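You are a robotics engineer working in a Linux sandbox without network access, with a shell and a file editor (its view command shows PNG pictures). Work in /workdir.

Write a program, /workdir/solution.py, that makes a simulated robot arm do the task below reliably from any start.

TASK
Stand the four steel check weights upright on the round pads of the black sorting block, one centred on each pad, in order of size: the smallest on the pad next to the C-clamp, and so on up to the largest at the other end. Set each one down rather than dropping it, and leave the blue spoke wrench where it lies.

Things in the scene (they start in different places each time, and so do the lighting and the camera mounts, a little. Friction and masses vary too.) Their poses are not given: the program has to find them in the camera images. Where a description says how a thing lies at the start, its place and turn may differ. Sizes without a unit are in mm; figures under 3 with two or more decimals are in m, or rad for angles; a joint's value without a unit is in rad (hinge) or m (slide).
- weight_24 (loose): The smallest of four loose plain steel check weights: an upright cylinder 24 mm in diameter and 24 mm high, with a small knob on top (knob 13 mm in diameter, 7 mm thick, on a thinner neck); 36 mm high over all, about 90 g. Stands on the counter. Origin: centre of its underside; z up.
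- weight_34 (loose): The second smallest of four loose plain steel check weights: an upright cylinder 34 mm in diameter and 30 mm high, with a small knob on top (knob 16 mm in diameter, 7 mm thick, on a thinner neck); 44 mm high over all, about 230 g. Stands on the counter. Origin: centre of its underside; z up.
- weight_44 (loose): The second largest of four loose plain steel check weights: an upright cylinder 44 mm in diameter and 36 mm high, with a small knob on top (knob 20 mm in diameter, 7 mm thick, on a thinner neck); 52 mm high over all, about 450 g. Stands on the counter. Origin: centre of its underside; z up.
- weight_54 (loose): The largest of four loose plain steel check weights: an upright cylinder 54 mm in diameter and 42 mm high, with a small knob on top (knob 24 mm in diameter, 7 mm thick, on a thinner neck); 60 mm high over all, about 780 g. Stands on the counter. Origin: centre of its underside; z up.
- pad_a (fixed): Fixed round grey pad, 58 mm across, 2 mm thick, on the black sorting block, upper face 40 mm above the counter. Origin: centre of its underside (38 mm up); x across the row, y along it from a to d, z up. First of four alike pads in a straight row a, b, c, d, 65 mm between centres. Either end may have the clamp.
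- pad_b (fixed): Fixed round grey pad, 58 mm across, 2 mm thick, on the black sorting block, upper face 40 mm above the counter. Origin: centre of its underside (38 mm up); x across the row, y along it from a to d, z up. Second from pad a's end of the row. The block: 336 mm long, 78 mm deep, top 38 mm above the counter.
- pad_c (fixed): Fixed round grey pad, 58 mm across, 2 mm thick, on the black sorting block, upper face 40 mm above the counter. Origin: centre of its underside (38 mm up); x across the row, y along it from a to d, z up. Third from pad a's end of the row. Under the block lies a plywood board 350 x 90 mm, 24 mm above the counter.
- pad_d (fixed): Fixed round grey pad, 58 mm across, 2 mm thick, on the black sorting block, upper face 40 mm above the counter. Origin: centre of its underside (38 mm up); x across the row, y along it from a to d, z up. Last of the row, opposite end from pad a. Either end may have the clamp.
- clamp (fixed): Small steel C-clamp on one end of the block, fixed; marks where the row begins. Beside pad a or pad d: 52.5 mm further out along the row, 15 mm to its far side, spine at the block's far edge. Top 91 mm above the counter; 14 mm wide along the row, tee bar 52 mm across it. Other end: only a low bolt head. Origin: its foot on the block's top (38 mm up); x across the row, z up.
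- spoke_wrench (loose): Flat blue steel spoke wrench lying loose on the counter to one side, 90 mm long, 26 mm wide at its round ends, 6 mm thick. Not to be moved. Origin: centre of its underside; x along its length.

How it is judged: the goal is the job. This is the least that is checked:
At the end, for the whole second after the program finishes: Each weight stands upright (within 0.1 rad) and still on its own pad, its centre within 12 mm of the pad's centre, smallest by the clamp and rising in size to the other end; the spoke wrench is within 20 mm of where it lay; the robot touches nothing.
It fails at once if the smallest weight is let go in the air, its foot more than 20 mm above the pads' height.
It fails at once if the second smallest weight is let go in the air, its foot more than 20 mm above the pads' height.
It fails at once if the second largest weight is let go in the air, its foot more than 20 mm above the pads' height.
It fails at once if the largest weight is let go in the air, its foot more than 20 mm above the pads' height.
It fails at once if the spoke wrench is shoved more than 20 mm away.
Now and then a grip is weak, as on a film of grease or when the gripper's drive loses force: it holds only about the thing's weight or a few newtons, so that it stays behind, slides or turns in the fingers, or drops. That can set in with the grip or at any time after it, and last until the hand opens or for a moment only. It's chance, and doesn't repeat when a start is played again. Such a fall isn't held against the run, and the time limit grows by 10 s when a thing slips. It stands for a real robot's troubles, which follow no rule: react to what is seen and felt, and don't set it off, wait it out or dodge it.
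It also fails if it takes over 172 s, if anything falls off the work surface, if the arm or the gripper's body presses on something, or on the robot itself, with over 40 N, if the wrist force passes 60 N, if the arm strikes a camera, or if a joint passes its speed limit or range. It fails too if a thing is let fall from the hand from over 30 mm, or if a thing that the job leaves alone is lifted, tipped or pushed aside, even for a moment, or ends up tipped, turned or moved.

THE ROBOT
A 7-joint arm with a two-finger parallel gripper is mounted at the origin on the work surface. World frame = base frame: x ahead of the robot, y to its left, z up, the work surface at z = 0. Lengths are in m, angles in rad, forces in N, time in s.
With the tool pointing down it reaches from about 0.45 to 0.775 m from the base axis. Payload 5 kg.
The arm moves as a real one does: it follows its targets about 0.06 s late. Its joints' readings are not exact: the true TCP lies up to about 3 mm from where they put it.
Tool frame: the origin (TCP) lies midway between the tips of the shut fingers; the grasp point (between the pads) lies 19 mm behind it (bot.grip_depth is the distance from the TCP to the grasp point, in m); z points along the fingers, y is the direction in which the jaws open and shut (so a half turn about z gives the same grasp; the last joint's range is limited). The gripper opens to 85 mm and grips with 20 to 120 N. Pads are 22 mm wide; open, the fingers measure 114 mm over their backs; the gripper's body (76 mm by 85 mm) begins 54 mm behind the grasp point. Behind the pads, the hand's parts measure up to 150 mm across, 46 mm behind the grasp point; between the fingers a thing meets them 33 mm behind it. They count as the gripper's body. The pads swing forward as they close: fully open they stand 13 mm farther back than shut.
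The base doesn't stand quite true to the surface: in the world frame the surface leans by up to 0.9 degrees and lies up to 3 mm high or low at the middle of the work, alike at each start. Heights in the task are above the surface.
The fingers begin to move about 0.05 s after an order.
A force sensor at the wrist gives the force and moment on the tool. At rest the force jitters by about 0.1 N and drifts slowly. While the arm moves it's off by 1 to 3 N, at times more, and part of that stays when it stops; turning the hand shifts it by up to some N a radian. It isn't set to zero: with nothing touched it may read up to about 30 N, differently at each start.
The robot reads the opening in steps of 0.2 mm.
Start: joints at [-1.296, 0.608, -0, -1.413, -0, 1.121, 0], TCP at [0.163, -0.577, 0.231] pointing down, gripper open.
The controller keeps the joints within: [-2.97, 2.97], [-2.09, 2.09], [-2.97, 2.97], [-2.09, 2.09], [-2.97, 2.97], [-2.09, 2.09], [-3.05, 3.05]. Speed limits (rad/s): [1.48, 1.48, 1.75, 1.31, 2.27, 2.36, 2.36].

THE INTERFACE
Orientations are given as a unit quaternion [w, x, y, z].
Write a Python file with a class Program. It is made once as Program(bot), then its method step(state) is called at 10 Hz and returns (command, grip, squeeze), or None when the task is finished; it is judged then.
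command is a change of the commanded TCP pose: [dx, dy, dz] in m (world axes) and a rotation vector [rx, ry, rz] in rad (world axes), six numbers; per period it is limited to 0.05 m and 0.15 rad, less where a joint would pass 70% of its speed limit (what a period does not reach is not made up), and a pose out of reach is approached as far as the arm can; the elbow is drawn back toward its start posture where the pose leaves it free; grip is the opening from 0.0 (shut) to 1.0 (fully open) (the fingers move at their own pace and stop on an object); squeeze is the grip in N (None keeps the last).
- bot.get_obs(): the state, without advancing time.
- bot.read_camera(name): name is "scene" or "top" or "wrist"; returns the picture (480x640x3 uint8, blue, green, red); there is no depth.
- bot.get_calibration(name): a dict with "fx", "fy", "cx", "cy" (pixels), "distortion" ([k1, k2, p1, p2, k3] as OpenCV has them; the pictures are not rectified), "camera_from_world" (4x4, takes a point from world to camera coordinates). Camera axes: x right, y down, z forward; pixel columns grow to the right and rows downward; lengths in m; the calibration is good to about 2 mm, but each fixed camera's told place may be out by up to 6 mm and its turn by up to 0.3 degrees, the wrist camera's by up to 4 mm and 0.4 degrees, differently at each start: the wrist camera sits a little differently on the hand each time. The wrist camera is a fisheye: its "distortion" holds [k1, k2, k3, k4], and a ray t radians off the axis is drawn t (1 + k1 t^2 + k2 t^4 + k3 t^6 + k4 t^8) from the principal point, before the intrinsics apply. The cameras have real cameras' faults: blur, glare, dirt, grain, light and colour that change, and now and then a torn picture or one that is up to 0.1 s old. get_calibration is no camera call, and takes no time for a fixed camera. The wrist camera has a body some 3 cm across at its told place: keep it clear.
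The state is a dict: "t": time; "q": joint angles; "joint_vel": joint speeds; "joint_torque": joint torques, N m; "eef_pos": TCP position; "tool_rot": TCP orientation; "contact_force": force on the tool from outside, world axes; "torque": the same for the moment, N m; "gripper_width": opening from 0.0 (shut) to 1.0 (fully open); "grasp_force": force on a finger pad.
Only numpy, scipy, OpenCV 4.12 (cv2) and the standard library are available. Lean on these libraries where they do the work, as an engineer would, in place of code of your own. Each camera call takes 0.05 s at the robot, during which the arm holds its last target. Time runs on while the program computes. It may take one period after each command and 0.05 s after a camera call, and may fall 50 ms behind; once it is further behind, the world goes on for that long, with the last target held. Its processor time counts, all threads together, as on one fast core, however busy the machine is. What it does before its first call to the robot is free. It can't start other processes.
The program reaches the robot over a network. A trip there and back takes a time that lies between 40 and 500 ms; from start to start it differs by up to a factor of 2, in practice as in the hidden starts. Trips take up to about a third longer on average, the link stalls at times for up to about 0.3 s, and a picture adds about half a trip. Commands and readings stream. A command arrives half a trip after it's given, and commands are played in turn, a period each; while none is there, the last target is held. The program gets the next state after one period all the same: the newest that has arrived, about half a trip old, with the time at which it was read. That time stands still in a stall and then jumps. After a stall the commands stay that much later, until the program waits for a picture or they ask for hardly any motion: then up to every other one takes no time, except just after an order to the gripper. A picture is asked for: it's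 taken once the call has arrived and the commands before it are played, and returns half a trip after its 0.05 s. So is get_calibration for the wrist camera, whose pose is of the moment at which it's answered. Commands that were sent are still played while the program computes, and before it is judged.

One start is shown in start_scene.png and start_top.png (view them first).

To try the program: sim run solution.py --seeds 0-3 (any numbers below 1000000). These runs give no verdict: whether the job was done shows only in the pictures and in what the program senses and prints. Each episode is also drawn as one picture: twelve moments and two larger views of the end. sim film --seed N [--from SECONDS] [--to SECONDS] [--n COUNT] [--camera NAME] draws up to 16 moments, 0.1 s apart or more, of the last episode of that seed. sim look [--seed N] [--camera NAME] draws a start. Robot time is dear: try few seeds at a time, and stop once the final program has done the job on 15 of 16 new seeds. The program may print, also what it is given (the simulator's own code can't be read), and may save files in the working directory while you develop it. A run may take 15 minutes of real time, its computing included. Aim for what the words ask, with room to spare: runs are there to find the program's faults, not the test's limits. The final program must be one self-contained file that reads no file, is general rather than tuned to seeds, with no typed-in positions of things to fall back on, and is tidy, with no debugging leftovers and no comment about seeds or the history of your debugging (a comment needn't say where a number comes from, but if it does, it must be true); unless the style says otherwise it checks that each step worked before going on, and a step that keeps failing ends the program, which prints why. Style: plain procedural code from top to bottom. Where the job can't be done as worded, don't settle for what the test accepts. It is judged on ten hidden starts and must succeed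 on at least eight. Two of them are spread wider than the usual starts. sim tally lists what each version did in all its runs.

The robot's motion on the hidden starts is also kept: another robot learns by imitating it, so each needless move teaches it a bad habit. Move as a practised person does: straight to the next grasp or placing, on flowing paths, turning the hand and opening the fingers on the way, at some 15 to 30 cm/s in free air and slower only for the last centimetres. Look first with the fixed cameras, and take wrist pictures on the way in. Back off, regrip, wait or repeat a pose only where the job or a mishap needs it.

```bash
cd /workdir; ls -la; sim --help; nproc; python3 -V
```

View /workdir/start_scene.png

View /workdir/start_top.png

```text
total 652
drwxr-xr-x  3 agent agent   4096 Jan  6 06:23 .
drwxr-xr-x 23 root  root    4096 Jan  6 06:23 ..
drwxr-xr-x  2 agent agent   4096 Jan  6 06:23 pics
-rw-r--r--  1 agent agent 383239 Jan  1  1970 start_scene.png
-rw-r--r--  1 agent agent 270116 Jan  1  1970 start_top.png
usage: sim [-h] {run,look,film,tally} ...

positional arguments:
  {run,look,film,tally}

options:
  -h, --help            show this help message and exit
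4
Python 3.13.15
```

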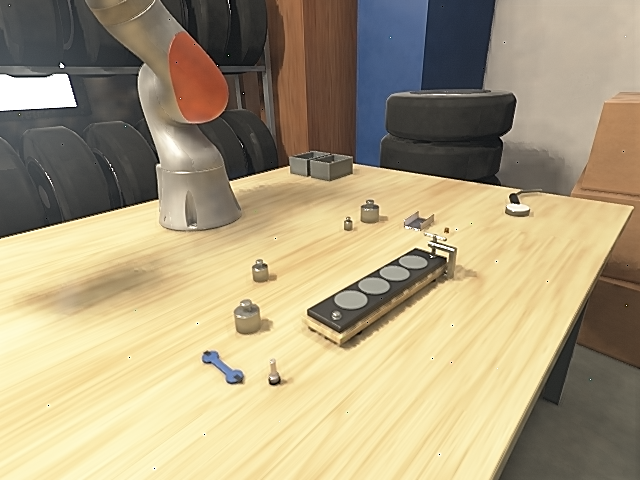

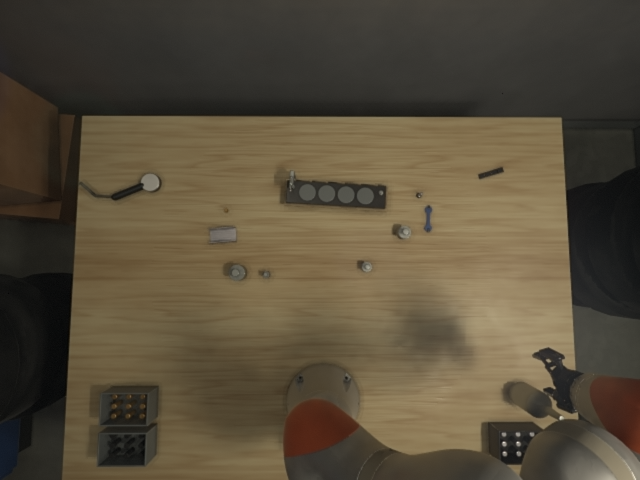

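```bash
cd /workdir; for c in run look film tally; do sim $c --help; done; ls pics; sim tally; python3 -c "import cv2,scipy,numpy;print(cv2.__version__,scipy.__version__,numpy.__version__)"; pip list 2>/dev/null
```

```text
usage: sim run [-h] [--seeds SEEDS] [--film] program

positional arguments:
  program

options:
  -h, --help     show this help message and exit
  --seeds SEEDS
  --film
usage: sim look [-h] [--seed SEED] [--camera CAMERA]

options:
  -h, --help       show this help message and exit
  --seed SEED
  --camera CAMERA
usage: sim film [-h] [--seed SEED] [--from START] [--to STOP] [--n N]
                [--camera CAMERA]

options:
  -h, --help       show this help message and exit
  --seed SEED
  --from START
  --to STOP
  --n N
  --camera CAMERA
usage: sim tally [-h] [program]

positional arguments:
  program

options:
  -h, --help  show this help message and exit
no runs yet
4.12.0 1.16.1 2.3.5
```

```bash
cd /workdir; mkdir -p data; cat > probe0.py <<'E'
import numpy as np, cv2, pickle, time, os
class Program:
    def __init__(s,bot):
        s.bot=bot
    def step(s,st):
        b=s.bot
        d={'st':st,'gd':b.grip_depth}
        print(st,b.grip_depth,[a for a in dir(b) if a[0]!='_'])
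        for n in ['top','scene','wrist']:
            d[n]=[b.read_camera(n) for i in range(2 if n!='wrist' else 1)]
            d[n+'_cal']=b.get_calibration(n)
            print(n,b.get_obs()['t'],d[n+'_cal'])
        k=len([f for f in os.listdir('data') if f.startswith('p0')])
        pickle.dump(d,open('data/p0_%d_%d.pkl'%(k,os.getpid()),'wb'))
        return None
E
sim run probe0.py --seeds 0; ls data pics
```

```text
seed 0: ran (3.63 s)
  peaks (forces smoothed over 0.04 s; joint_speed as a share of its limit): {'wrist_N': 0.03, 'joint_speed': 0.0}
  printed:
    {'t': 0.0, 'q': array([-1.29600923e+00,  6.07795141e-01,  1.75962846e-05, -1.41319614e+00,
            7.21617126e-08,  1.12057605e+00,  1.72757770e-05]), 'joint_vel': array([-0.00117733, -0.00058237, -0.00119647, -0.00015047,  0.00051234,
            0.00176044,  0.00031105]), 'joint_torque': array([-3.72528612e-01, -5.81510216e+01, -6.42003113e-01,  2.39376640e+01,
           -6.67234893e-01,  8.16064695e-03,  5.68634393e-02]), 'eef_pos': array([ 0.16281407, -0.57748441,  0.2313254 ]), 'tool_rot': array([ 3.61284624e-06,  7.97288929e-01, -6.03597849e-01,  1.31502193e-05]), 'contact_force': array([  4.71735047,   8.85653074, -14.8212786 ]), 'torque': array([ 0.30057022, -0.02085103,  0.08066698]), 'grasp_force': 0.0, 'gripper_width': 1.0000585480093676} 0.0187 ['PlanningError', 'get_calibration', 'get_obs', 'grip_depth', 'read_camera']
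    top 0.6833 {'fx': 348.24, 'fy': 348.24, 'cx': 324.18, 'cy': 243.70000000000002, 'distortion': array([0., 0., 0., 0., 0.]), 'camera_from_world': array([[-0.0073608 , -0.99997156,  0.00164187, -0.01902993],
           [-0.99620853,  0.00719075, -0.0866998 ,  0.51723497],
           [ 0.08668553, -0.00227383, -0.99623313,  1.15219957],
           [ 0.        ,  0.        ,  0.        ,  1.        ]])}
    scene 1.5333 {'fx': 393.3, 'fy': 393.3, 'cx': 324.5, 'cy': 246.6, 'distortion': array([0.0516, 0.    , 0.    , 0.    , 0.    ]), 'camera_from_world': array([[ 0.76012645,  0.64974082,  0.00668163, -0.37667349],
           [ 0.27688513, -0.31458873, -0.90794744, -0.09605233],
           [-0.58782855,  0.69200491, -0.41903079,  1.18736961],
           [ 0.        ,  0.        ,  0.        ,  1.        ]])}
    wrist 2.2083 {'fx': 178.95999999999998, 'fy': 178.95999999999998, 'cx': 319.99333333333334, 'cy': 240.85333333333332, 'distortion': array([ 0.07109, -0.02798,  0.00305, -0.00044]), 'camera_from_world': array([[-9.62578615e-01, -2.71002325e-01,  3.86548169e-04,
            -3.42153675e-03],
           [-2.60948722e-01,  9.27252047e-01,  2.68531945e-01,
             5.42784197e-01],
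           [-7.31312088e-02,  2.58382238e-01, -9.63270702e-01,
             5.39957414e-01],
           [ 0.00000000e+00,  0.00000000e+00,  0.00000000e+00,
             1.00000000e+00]])}
1 run
data:
p0_0_900.pkl

pics:
```

```bash
cd /workdir; sim look --seed 1 --camera top; sim look --seed 1 --camera wrist; sim look --seed 2;  sim run probe0.py --seeds 1-11 | grep -E "seed|scene|wrist [0-9]" | cut -c1-150; ls data pics
```

```text
picture: /workdir/pics/look_1.png
picture: /workdir/pics/look_2.png
picture: /workdir/pics/look_3.png
seed 1: ran (3.36 s)
    scene 1.3583 {'fx': 393.3, 'fy': 393.3, 'cx': 324.5, 'cy': 246.6, 'distortion': array([0.0516, 0.    , 0.    , 0.    , 0.    ]), 'camera_from_worl
    wrist 1.9417 {'fx': 178.95999999999998, 'fy': 178.95999999999998, 'cx': 319.99333333333334, 'cy': 240.85333333333332, 'distortion': array([ 0.0710
seed 2: ran (3.99 s)
    scene 1.8 {'fx': 393.3, 'fy': 393.3, 'cx': 324.5, 'cy': 246.6, 'distortion': array([0.0516, 0.    , 0.    , 0.    , 0.    ]), 'camera_from_world':
    wrist 2.55 {'fx': 178.95999999999998, 'fy': 178.95999999999998, 'cx': 319.99333333333334, 'cy': 240.85333333333332, 'distortion': array([ 0.07109,
seed 3: ran (4.43 s)
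    scene 2.0667 {'fx': 393.3, 'fy': 393.3, 'cx': 324.5, 'cy': 246.6, 'distortion': array([0.0516, 0.    , 0.    , 0.    , 0.    ]), 'camera_from_worl
    wrist 2.975 {'fx': 178.95999999999998, 'fy': 178.95999999999998, 'cx': 319.99333333333334, 'cy': 240.85333333333332, 'distortion': array([ 0.07109
seed 4: ran (4.64 s)
    scene 2.1917 {'fx': 393.3, 'fy': 393.3, 'cx': 324.5, 'cy': 246.6, 'distortion': array([0.0516, 0.    , 0.    , 0.    , 0.    ]), 'camera_from_worl
    wrist 3.175 {'fx': 178.95999999999998, 'fy': 178.95999999999998, 'cx': 319.99333333333334, 'cy': 240.85333333333332, 'distortion': array([ 0.07109
seed 5: ran (4.51 s)
    scene 2.125 {'fx': 393.3, 'fy': 393.3, 'cx': 324.5, 'cy': 246.6, 'distortion': array([0.0516, 0.    , 0.    , 0.    , 0.    ]), 'camera_from_world
    wrist 3.025 {'fx': 178.95999999999998, 'fy': 178.95999999999998, 'cx': 319.99333333333334, 'cy': 240.85333333333332, 'distortion': array([ 0.07109
seed 6: ran (3.79 s)
    scene 1.7167 {'fx': 393.3, 'fy': 393.3, 'cx': 324.5, 'cy': 246.6, 'distortion': array([0.0516, 0.    , 0.    , 0.    , 0.    ]), 'camera_from_worl
    wrist 2.375 {'fx': 178.95999999999998, 'fy': 178.95999999999998, 'cx': 319.99333333333334, 'cy': 240.85333333333332, 'distortion': array([ 0.07109
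seed 7: ran (3.83 s)
    scene 1.725 {'fx': 393.3, 'fy': 393.3, 'cx': 324.5, 'cy': 246.6, 'distortion': array([0.0516, 0.    , 0.    , 0.    , 0.    ]), 'camera_from_world
    wrist 2.4167 {'fx': 178.95999999999998, 'fy': 178.95999999999998, 'cx': 319.99333333333334, 'cy': 240.85333333333332, 'distortion': array([ 0.0710
seed 8: ran (4.03 s)
    scene 1.8333 {'fx': 393.3, 'fy': 393.3, 'cx': 324.5, 'cy': 246.6, 'distortion': array([0.0516, 0.    , 0.    , 0.    , 0.    ]), 'camera_from_worl
    wrist 2.5833 {'fx': 178.95999999999998, 'fy': 178.95999999999998, 'cx': 319.99333333333334, 'cy': 240.85333333333332, 'distortion': array([ 0.0710
seed 9: ran (3.67 s)
    scene 1.5583 {'fx': 393.3, 'fy': 393.3, 'cx': 324.5, 'cy': 246.6, 'distortion': array([0.0516, 0.    , 0.    , 0.    , 0.    ]), 'camera_from_worl
    wrist 2.25 {'fx': 178.95999999999998, 'fy': 178.95999999999998, 'cx': 319.99333333333334, 'cy': 240.85333333333332, 'distortion': array([ 0.07109,
seed 10: ran (4.13 s)
    scene 1.85 {'fx': 393.3, 'fy': 393.3, 'cx': 324.5, 'cy': 246.6, 'distortion': array([0.0516, 0.    , 0.    , 0.    , 0.    ]), 'camera_from_world'
    wrist 2.6917 {'fx': 178.95999999999998, 'fy': 178.95999999999998, 'cx': 319.99333333333334, 'cy': 240.85333333333332, 'distortion': array([ 0.0710
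seed 11: ran (3.75 s)
    scene 1.675 {'fx': 393.3, 'fy': 393.3, 'cx': 324.5, 'cy': 246.6, 'distortion': array([0.0516, 0.    , 0.    , 0.    , 0.    ]), 'camera_from_world
    wrist 2.325 {'fx': 178.95999999999998, 'fy': 178.95999999999998, 'cx': 319.99333333333334, 'cy': 240.85333333333332, 'distortion': array([ 0.07109
data:
p0_0_900.pkl
p0_10_3490.pkl
p0_11_3493.pkl
p0_1_1324.pkl
p0_2_1323.pkl
p0_3_1328.pkl
p0_4_1327.pkl
p0_5_2409.pkl
p0_6_2478.pkl
p0_7_2481.pkl
p0_8_2484.pkl
p0_9_3487.pkl

pics:
look_1.png
look_2.png
look_3.png
```

```bash
cd /workdir; cat > m.py <<'E'
import pickle,glob,cv2,numpy as np
fs=sorted(glob.glob('data/p0*'),key=lambda f:int(f.split('_')[1]))
D=[pickle.load(open(f,'rb')) for f in fs]
for n in ['top','scene']:
    ims=[d[n][0] for d in D]
    if n=='top': ims=[cv2.resize(i[120:340,160:490],None,fx=2,fy=2,interpolation=cv2.INTER_CUBIC) for i in ims]
    cv2.imwrite(f'pics/m_{n}.png',np.vstack([np.hstack(ims[i:i+3]) for i in range(0,12,3)]))
from scipy.spatial.transform import Rotation as R
np.set_printoptions(precision=4,suppress=True)
for d in D:
    T=np.eye(4);q=d['st']['tool_rot'];T[:3,:3]=R.from_quat(q,scalar_first=True).as_matrix();T[:3,3]=d['st']['eef_pos']
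    X=np.linalg.inv(T)@np.linalg.inv(d['wrist_cal']['camera_from_world'])
    print(np.linalg.inv(d['top_cal']['camera_from_world'])[:3,3],np.linalg.inv(d['scene_cal']['camera_from_world'])[:3,3],X[:3,3],X[:3,2])
print(X)
E
python3 m.py
```

View /workdir/pics/m_top.png

View /workdir/pics/m_scene.png

View /workdir/pics/look_2.png

```text
[ 0.4153 -0.0201  1.1927] [ 1.0109 -0.6071  0.4129] [ 0.0678  0.0035 -0.143 ] [-0.2686  0.0003  0.9633]
[0.409  0.0074 1.2191] [ 1.0303 -0.601   0.3987] [ 0.0679  0.0035 -0.1431] [-0.2685  0.0003  0.9633]
[ 0.3976 -0.0096  1.2137] [ 1.0139 -0.6285  0.3745] [ 0.0679  0.0035 -0.1431] [-0.2685  0.0003  0.9633]
[ 0.3987 -0.0227  1.2171] [ 1.0271 -0.5913  0.3996] [ 0.0678  0.0035 -0.143 ] [-0.2685  0.0003  0.9633]
[ 0.4221 -0.0094  1.2201] [ 1.0295 -0.6164  0.4   ] [ 0.0679  0.0035 -0.1431] [-0.2685  0.0003  0.9633]
[0.4076 0.0023 1.2048] [ 1.0173 -0.6193  0.3988] [ 0.0679  0.0035 -0.143 ] [-0.2685  0.0003  0.9633]
[ 0.4348 -0.0237  1.2074] [ 1.0126 -0.6129  0.4054] [ 0.0679  0.0035 -0.143 ] [-0.2685  0.0003  0.9633]
[ 0.3945 -0.019   1.1977] [ 1.0053 -0.6243  0.3738] [ 0.0679  0.0035 -0.1431] [-0.2685  0.0003  0.9633]
[ 0.4296 -0.0011  1.2098] [ 1.0444 -0.6079  0.3737] [ 0.0679  0.0035 -0.143 ] [-0.2685  0.0003  0.9633]
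[ 0.408  -0.0103  1.2185] [ 1.0186 -0.6001  0.3856] [ 0.0679  0.0035 -0.143 ] [-0.2686  0.0003  0.9633]
[ 0.4344 -0.0193  1.2242] [ 1.0141 -0.6022  0.397 ] [ 0.0678  0.0035 -0.1431] [-0.2685  0.0003  0.9633]
[ 0.4045 -0.0177  1.2243] [ 1.0057 -0.5907  0.3979] [ 0.0679  0.0035 -0.1431] [-0.2685  0.0003  0.9633]
[[-0.0004 -0.9633 -0.2685  0.0679]
 [ 1.     -0.0005  0.0003  0.0035]
 [-0.0004 -0.2685  0.9633 -0.1431]
 [ 0.      0.      0.      1.    ]]
```

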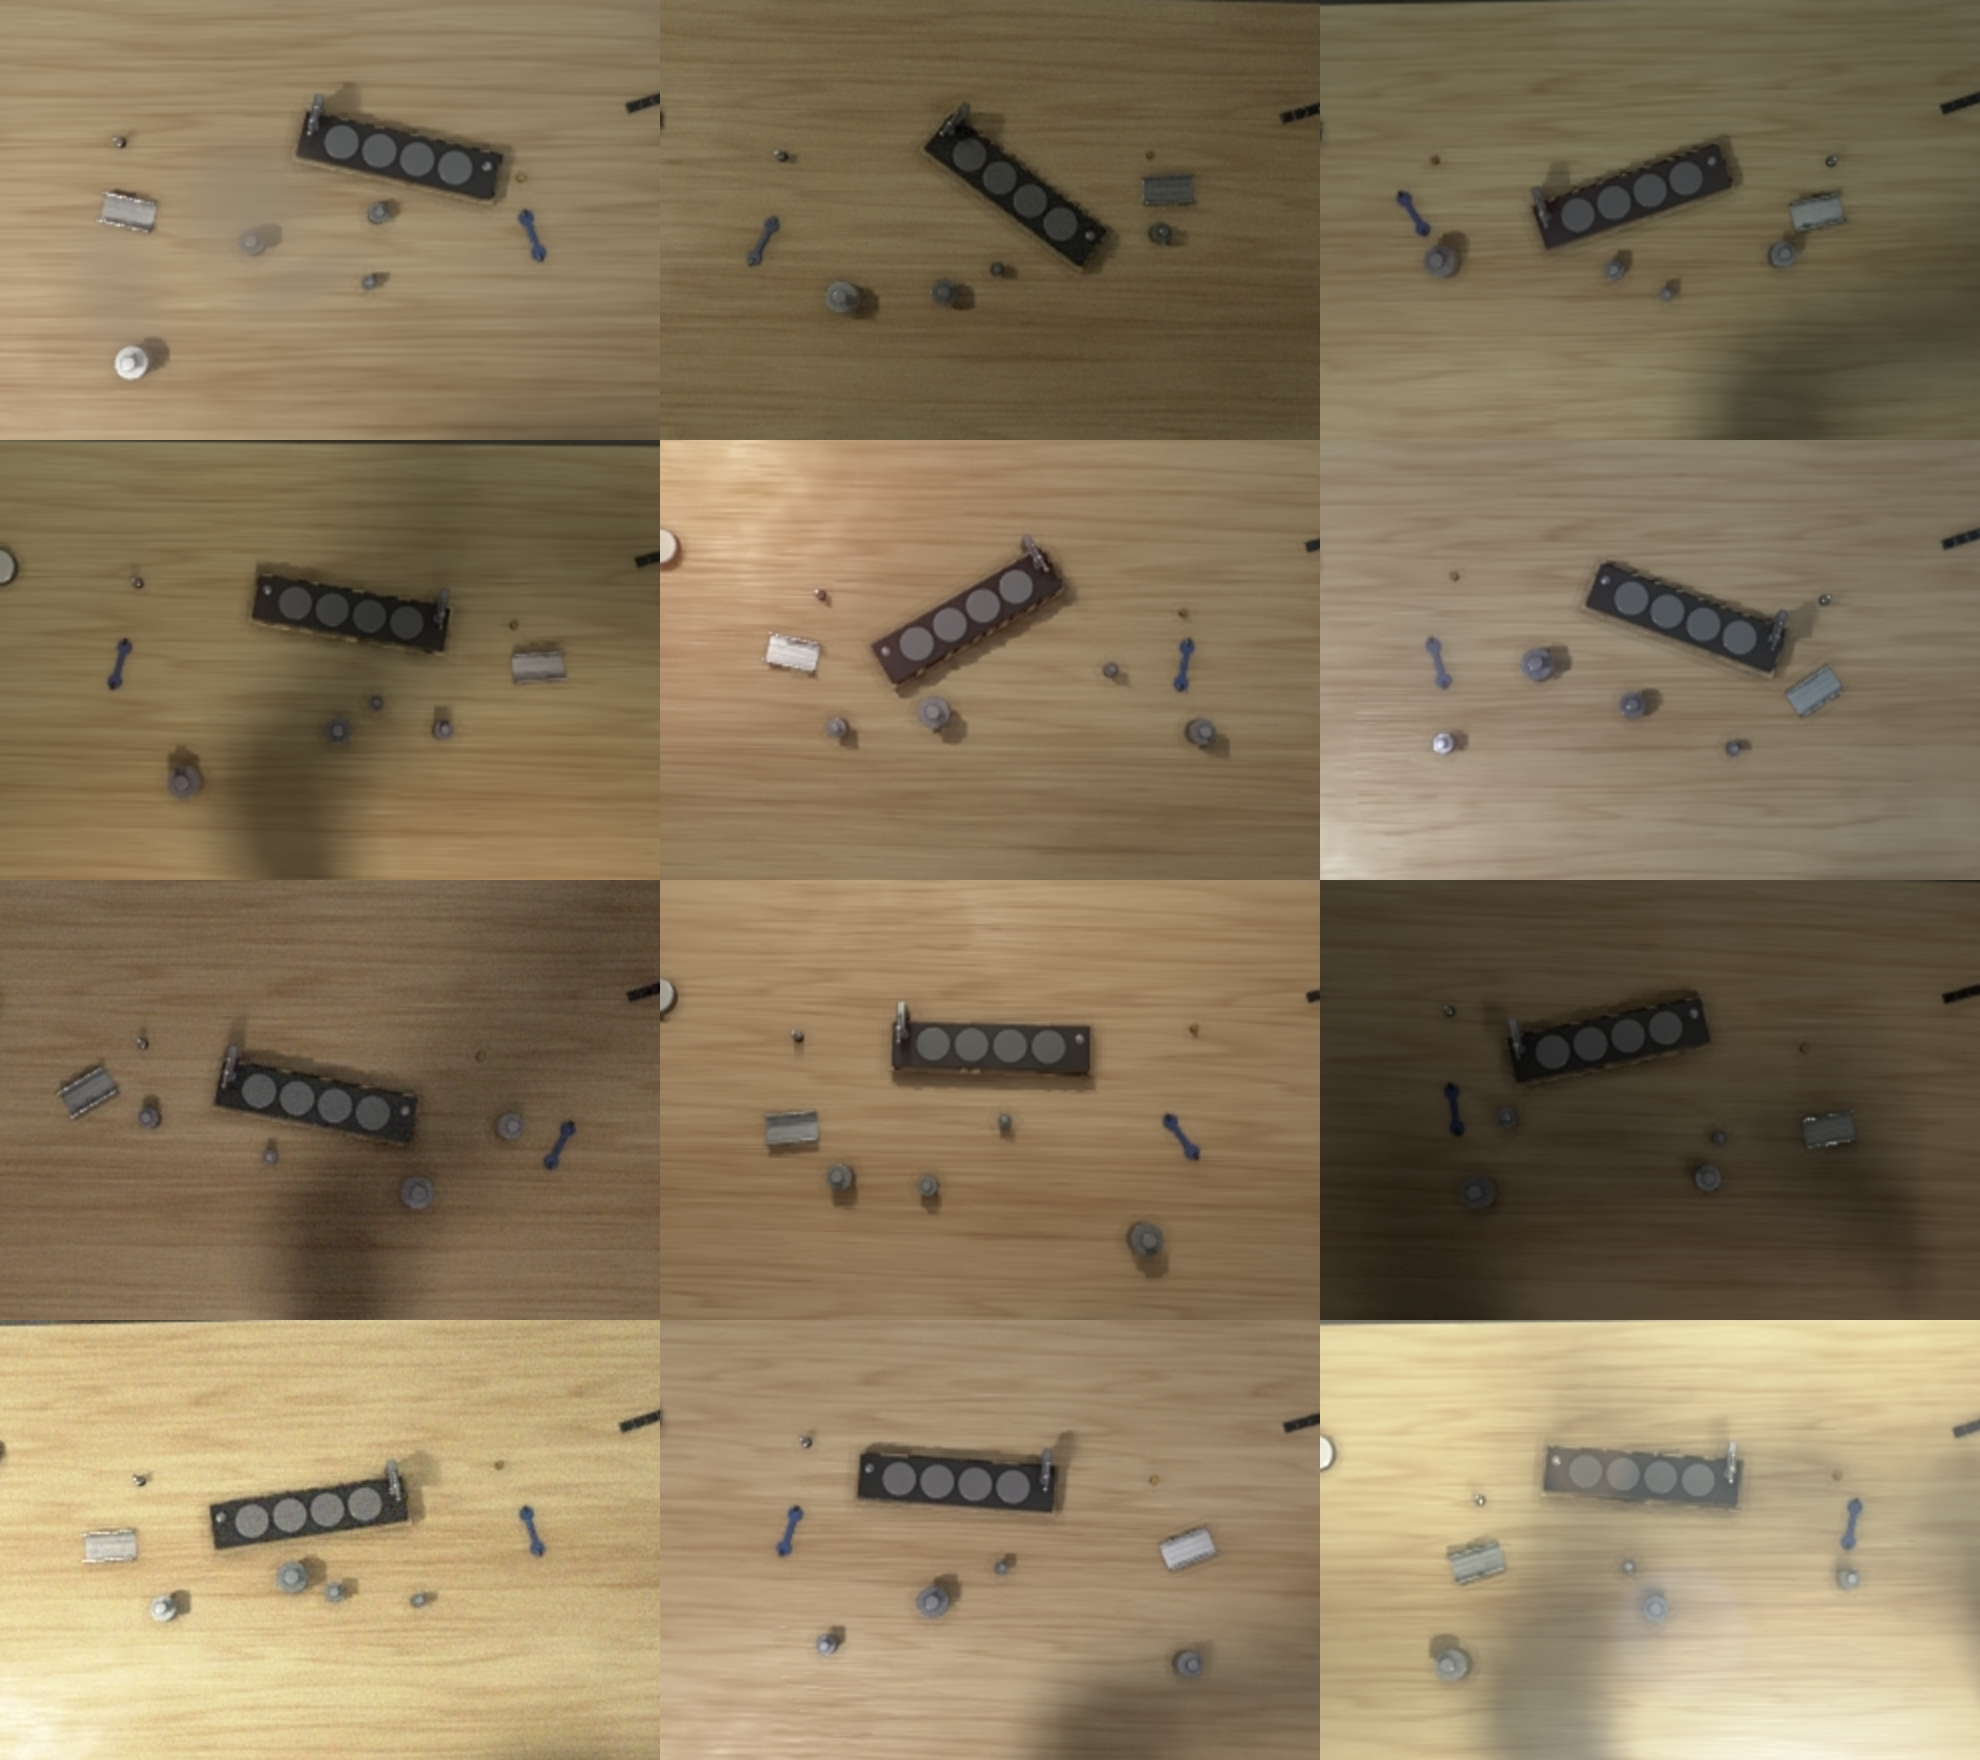

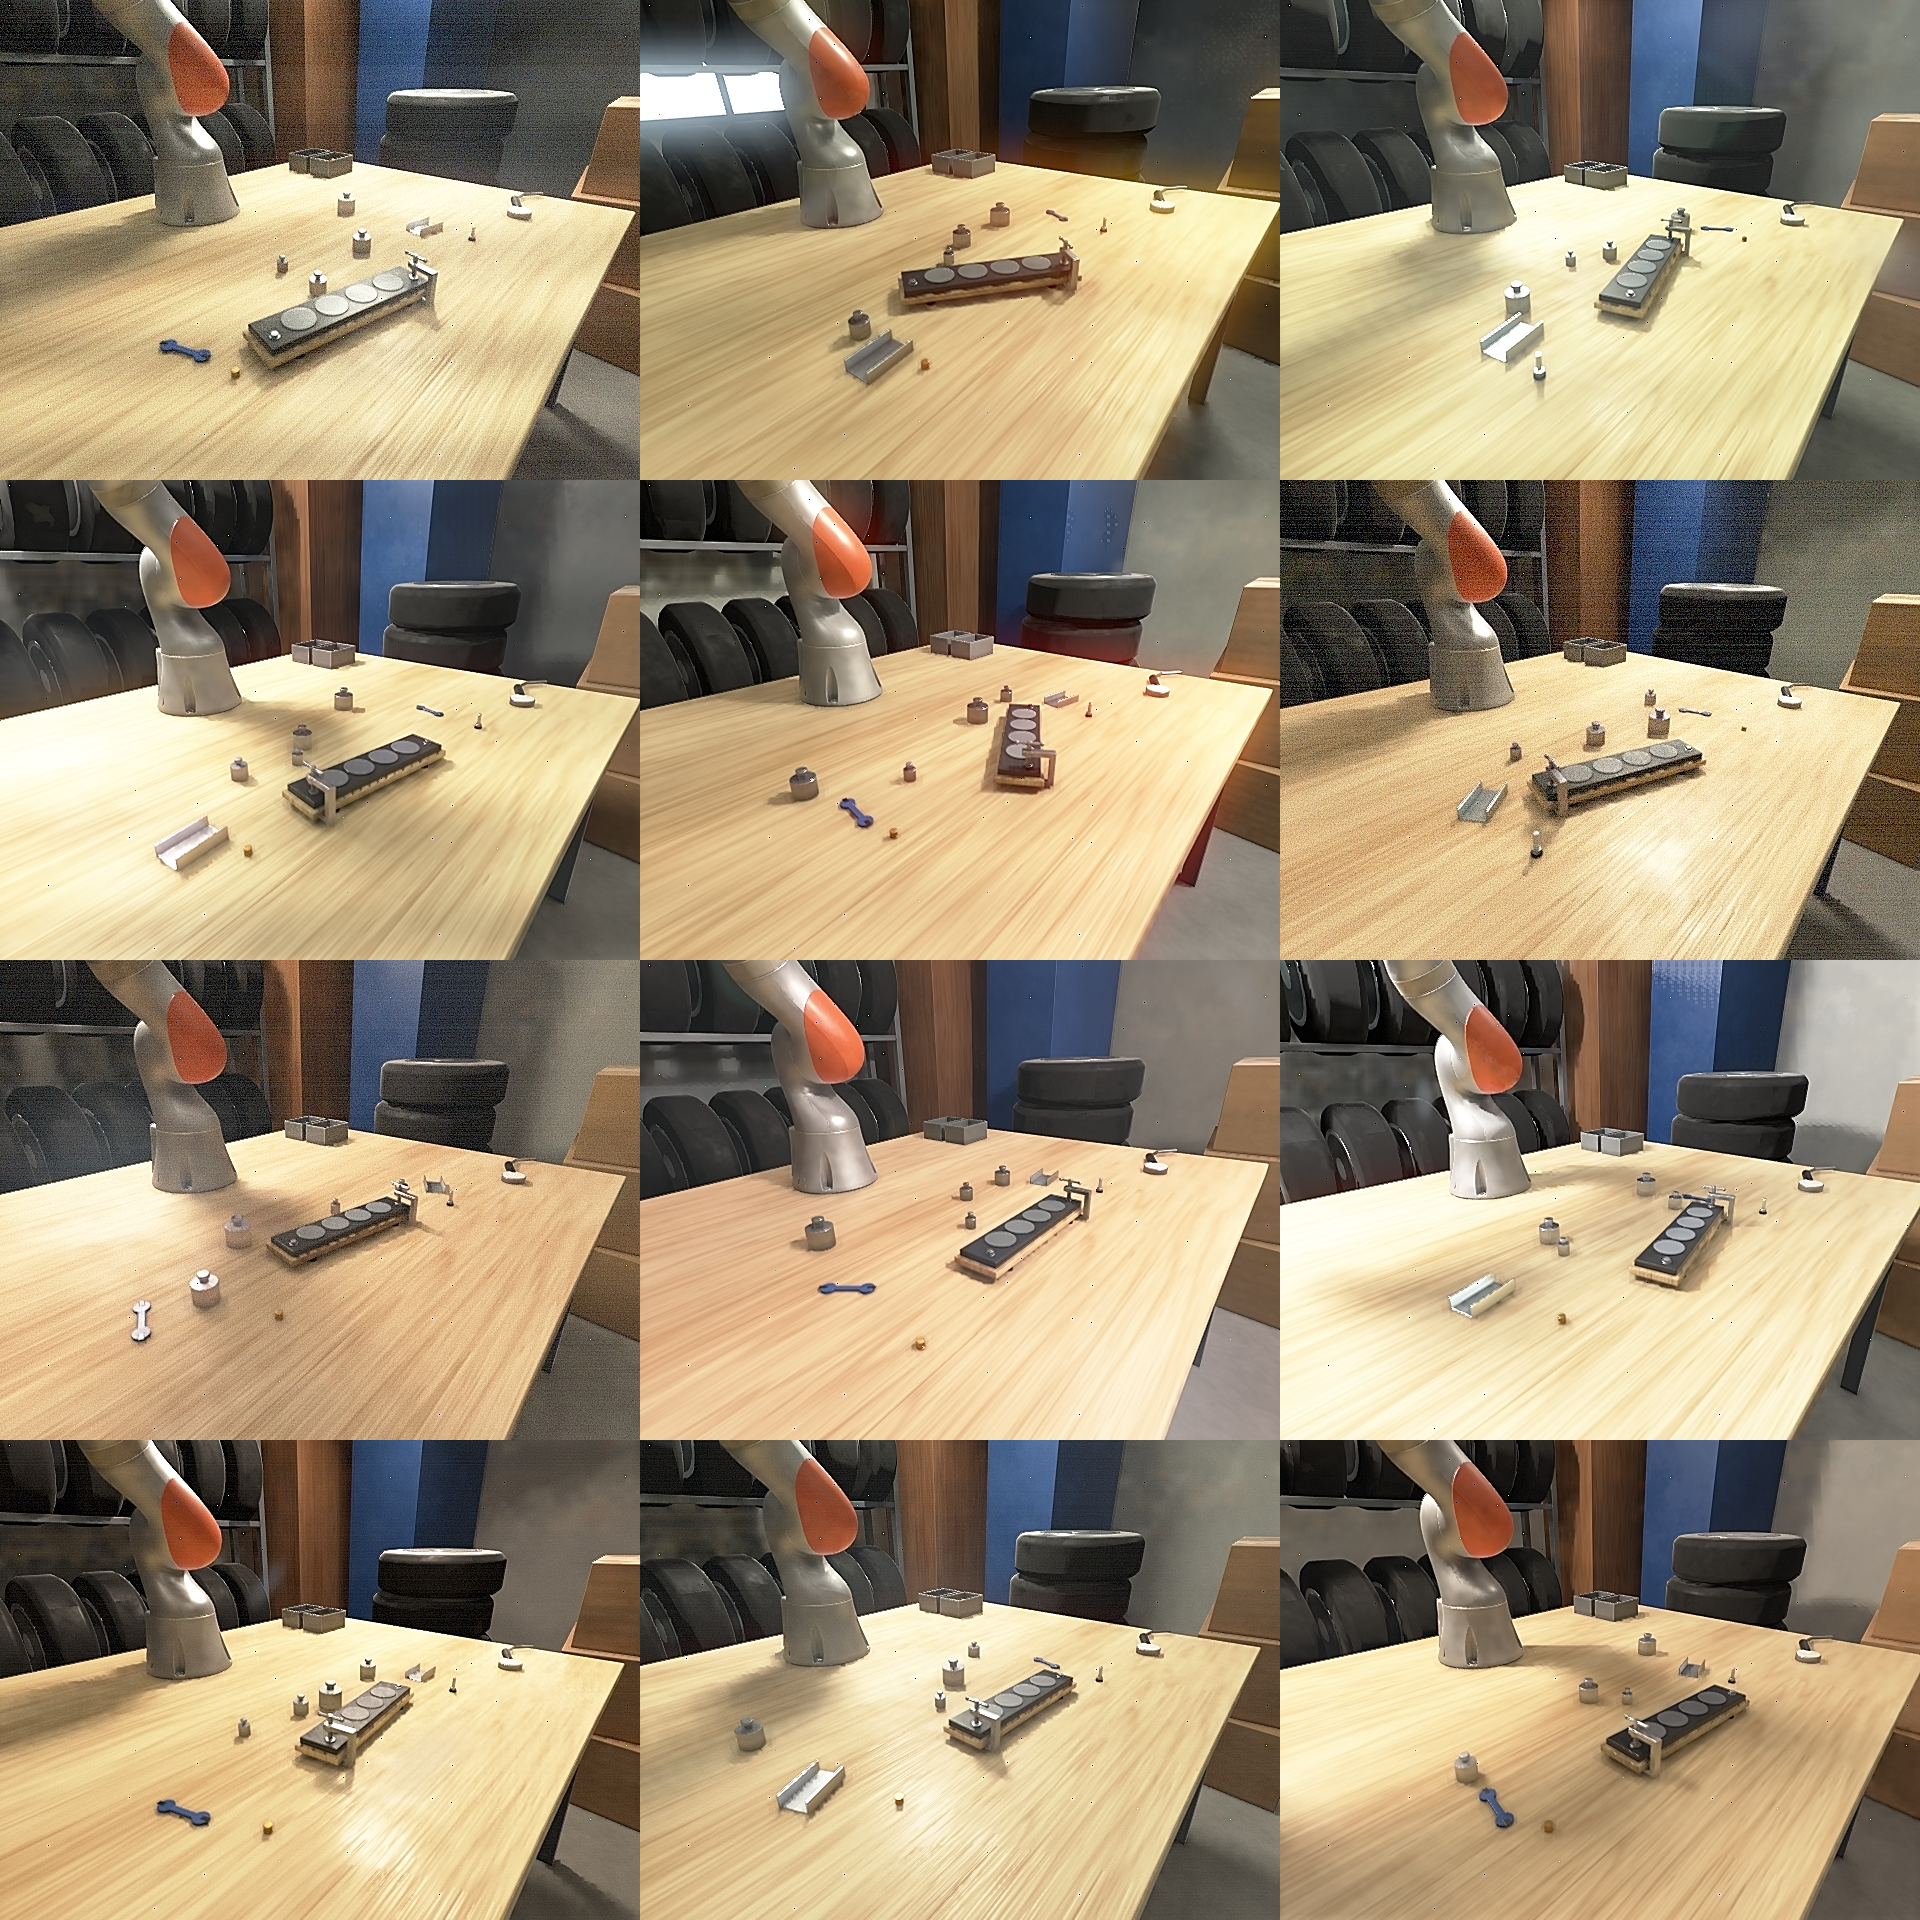

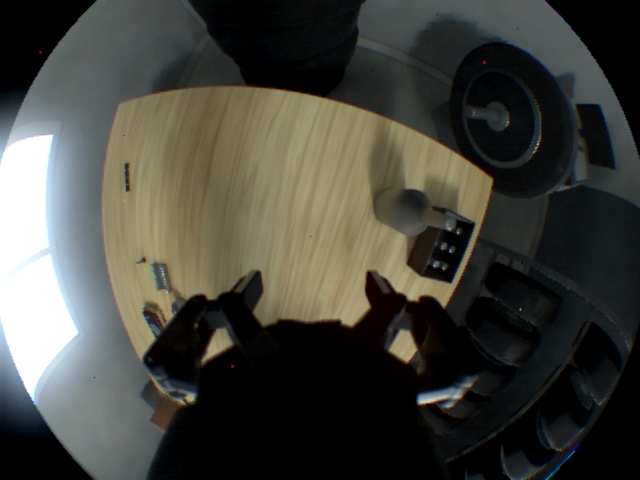

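```bash
cd /workdir; cat > m2.py <<'E'
import pickle,glob,cv2,numpy as np
fs=sorted(glob.glob('data/p0*'),key=lambda f:int(f.split('_')[1]))
D=[pickle.load(open(f,'rb')) for f in fs]
def feat(i,k):
    f=np.log(cv2.GaussianBlur(i.astype(np.float32),(0,0),0.7)+4)
    c=f[...,0]-0.5*(f[...,1]+f[...,2])
    u=np.clip(c*150+160,0,255).astype(np.uint8)
    return np.clip((u.astype(float)-cv2.medianBlur(u,k))*2.5+60,0,255).astype(np.uint8)
for n in ['top','scene']:
    ims=[feat(d[n][0] if n=='top' else cv2.medianBlur(d[n][0],3),41 if n=='top' else 71) for d in D]
    if n=='top': ims=[cv2.resize(i[120:340,160:490],None,fx=2,fy=2,interpolation=cv2.INTER_CUBIC) for i in ims]
    else: ims=[cv2.resize(i[160:400,100:500],None,fx=1.6,fy=1.6,interpolation=cv2.INTER_CUBIC) for i in ims]
    cv2.imwrite(f'pics/m_{n}.png',np.vstack([np.hstack(ims[i:i+3]) for i in range(0,12,3)]))
E
python3 m2.py
```

View /workdir/pics/m_top.png

View /workdir/pics/m_scene.png

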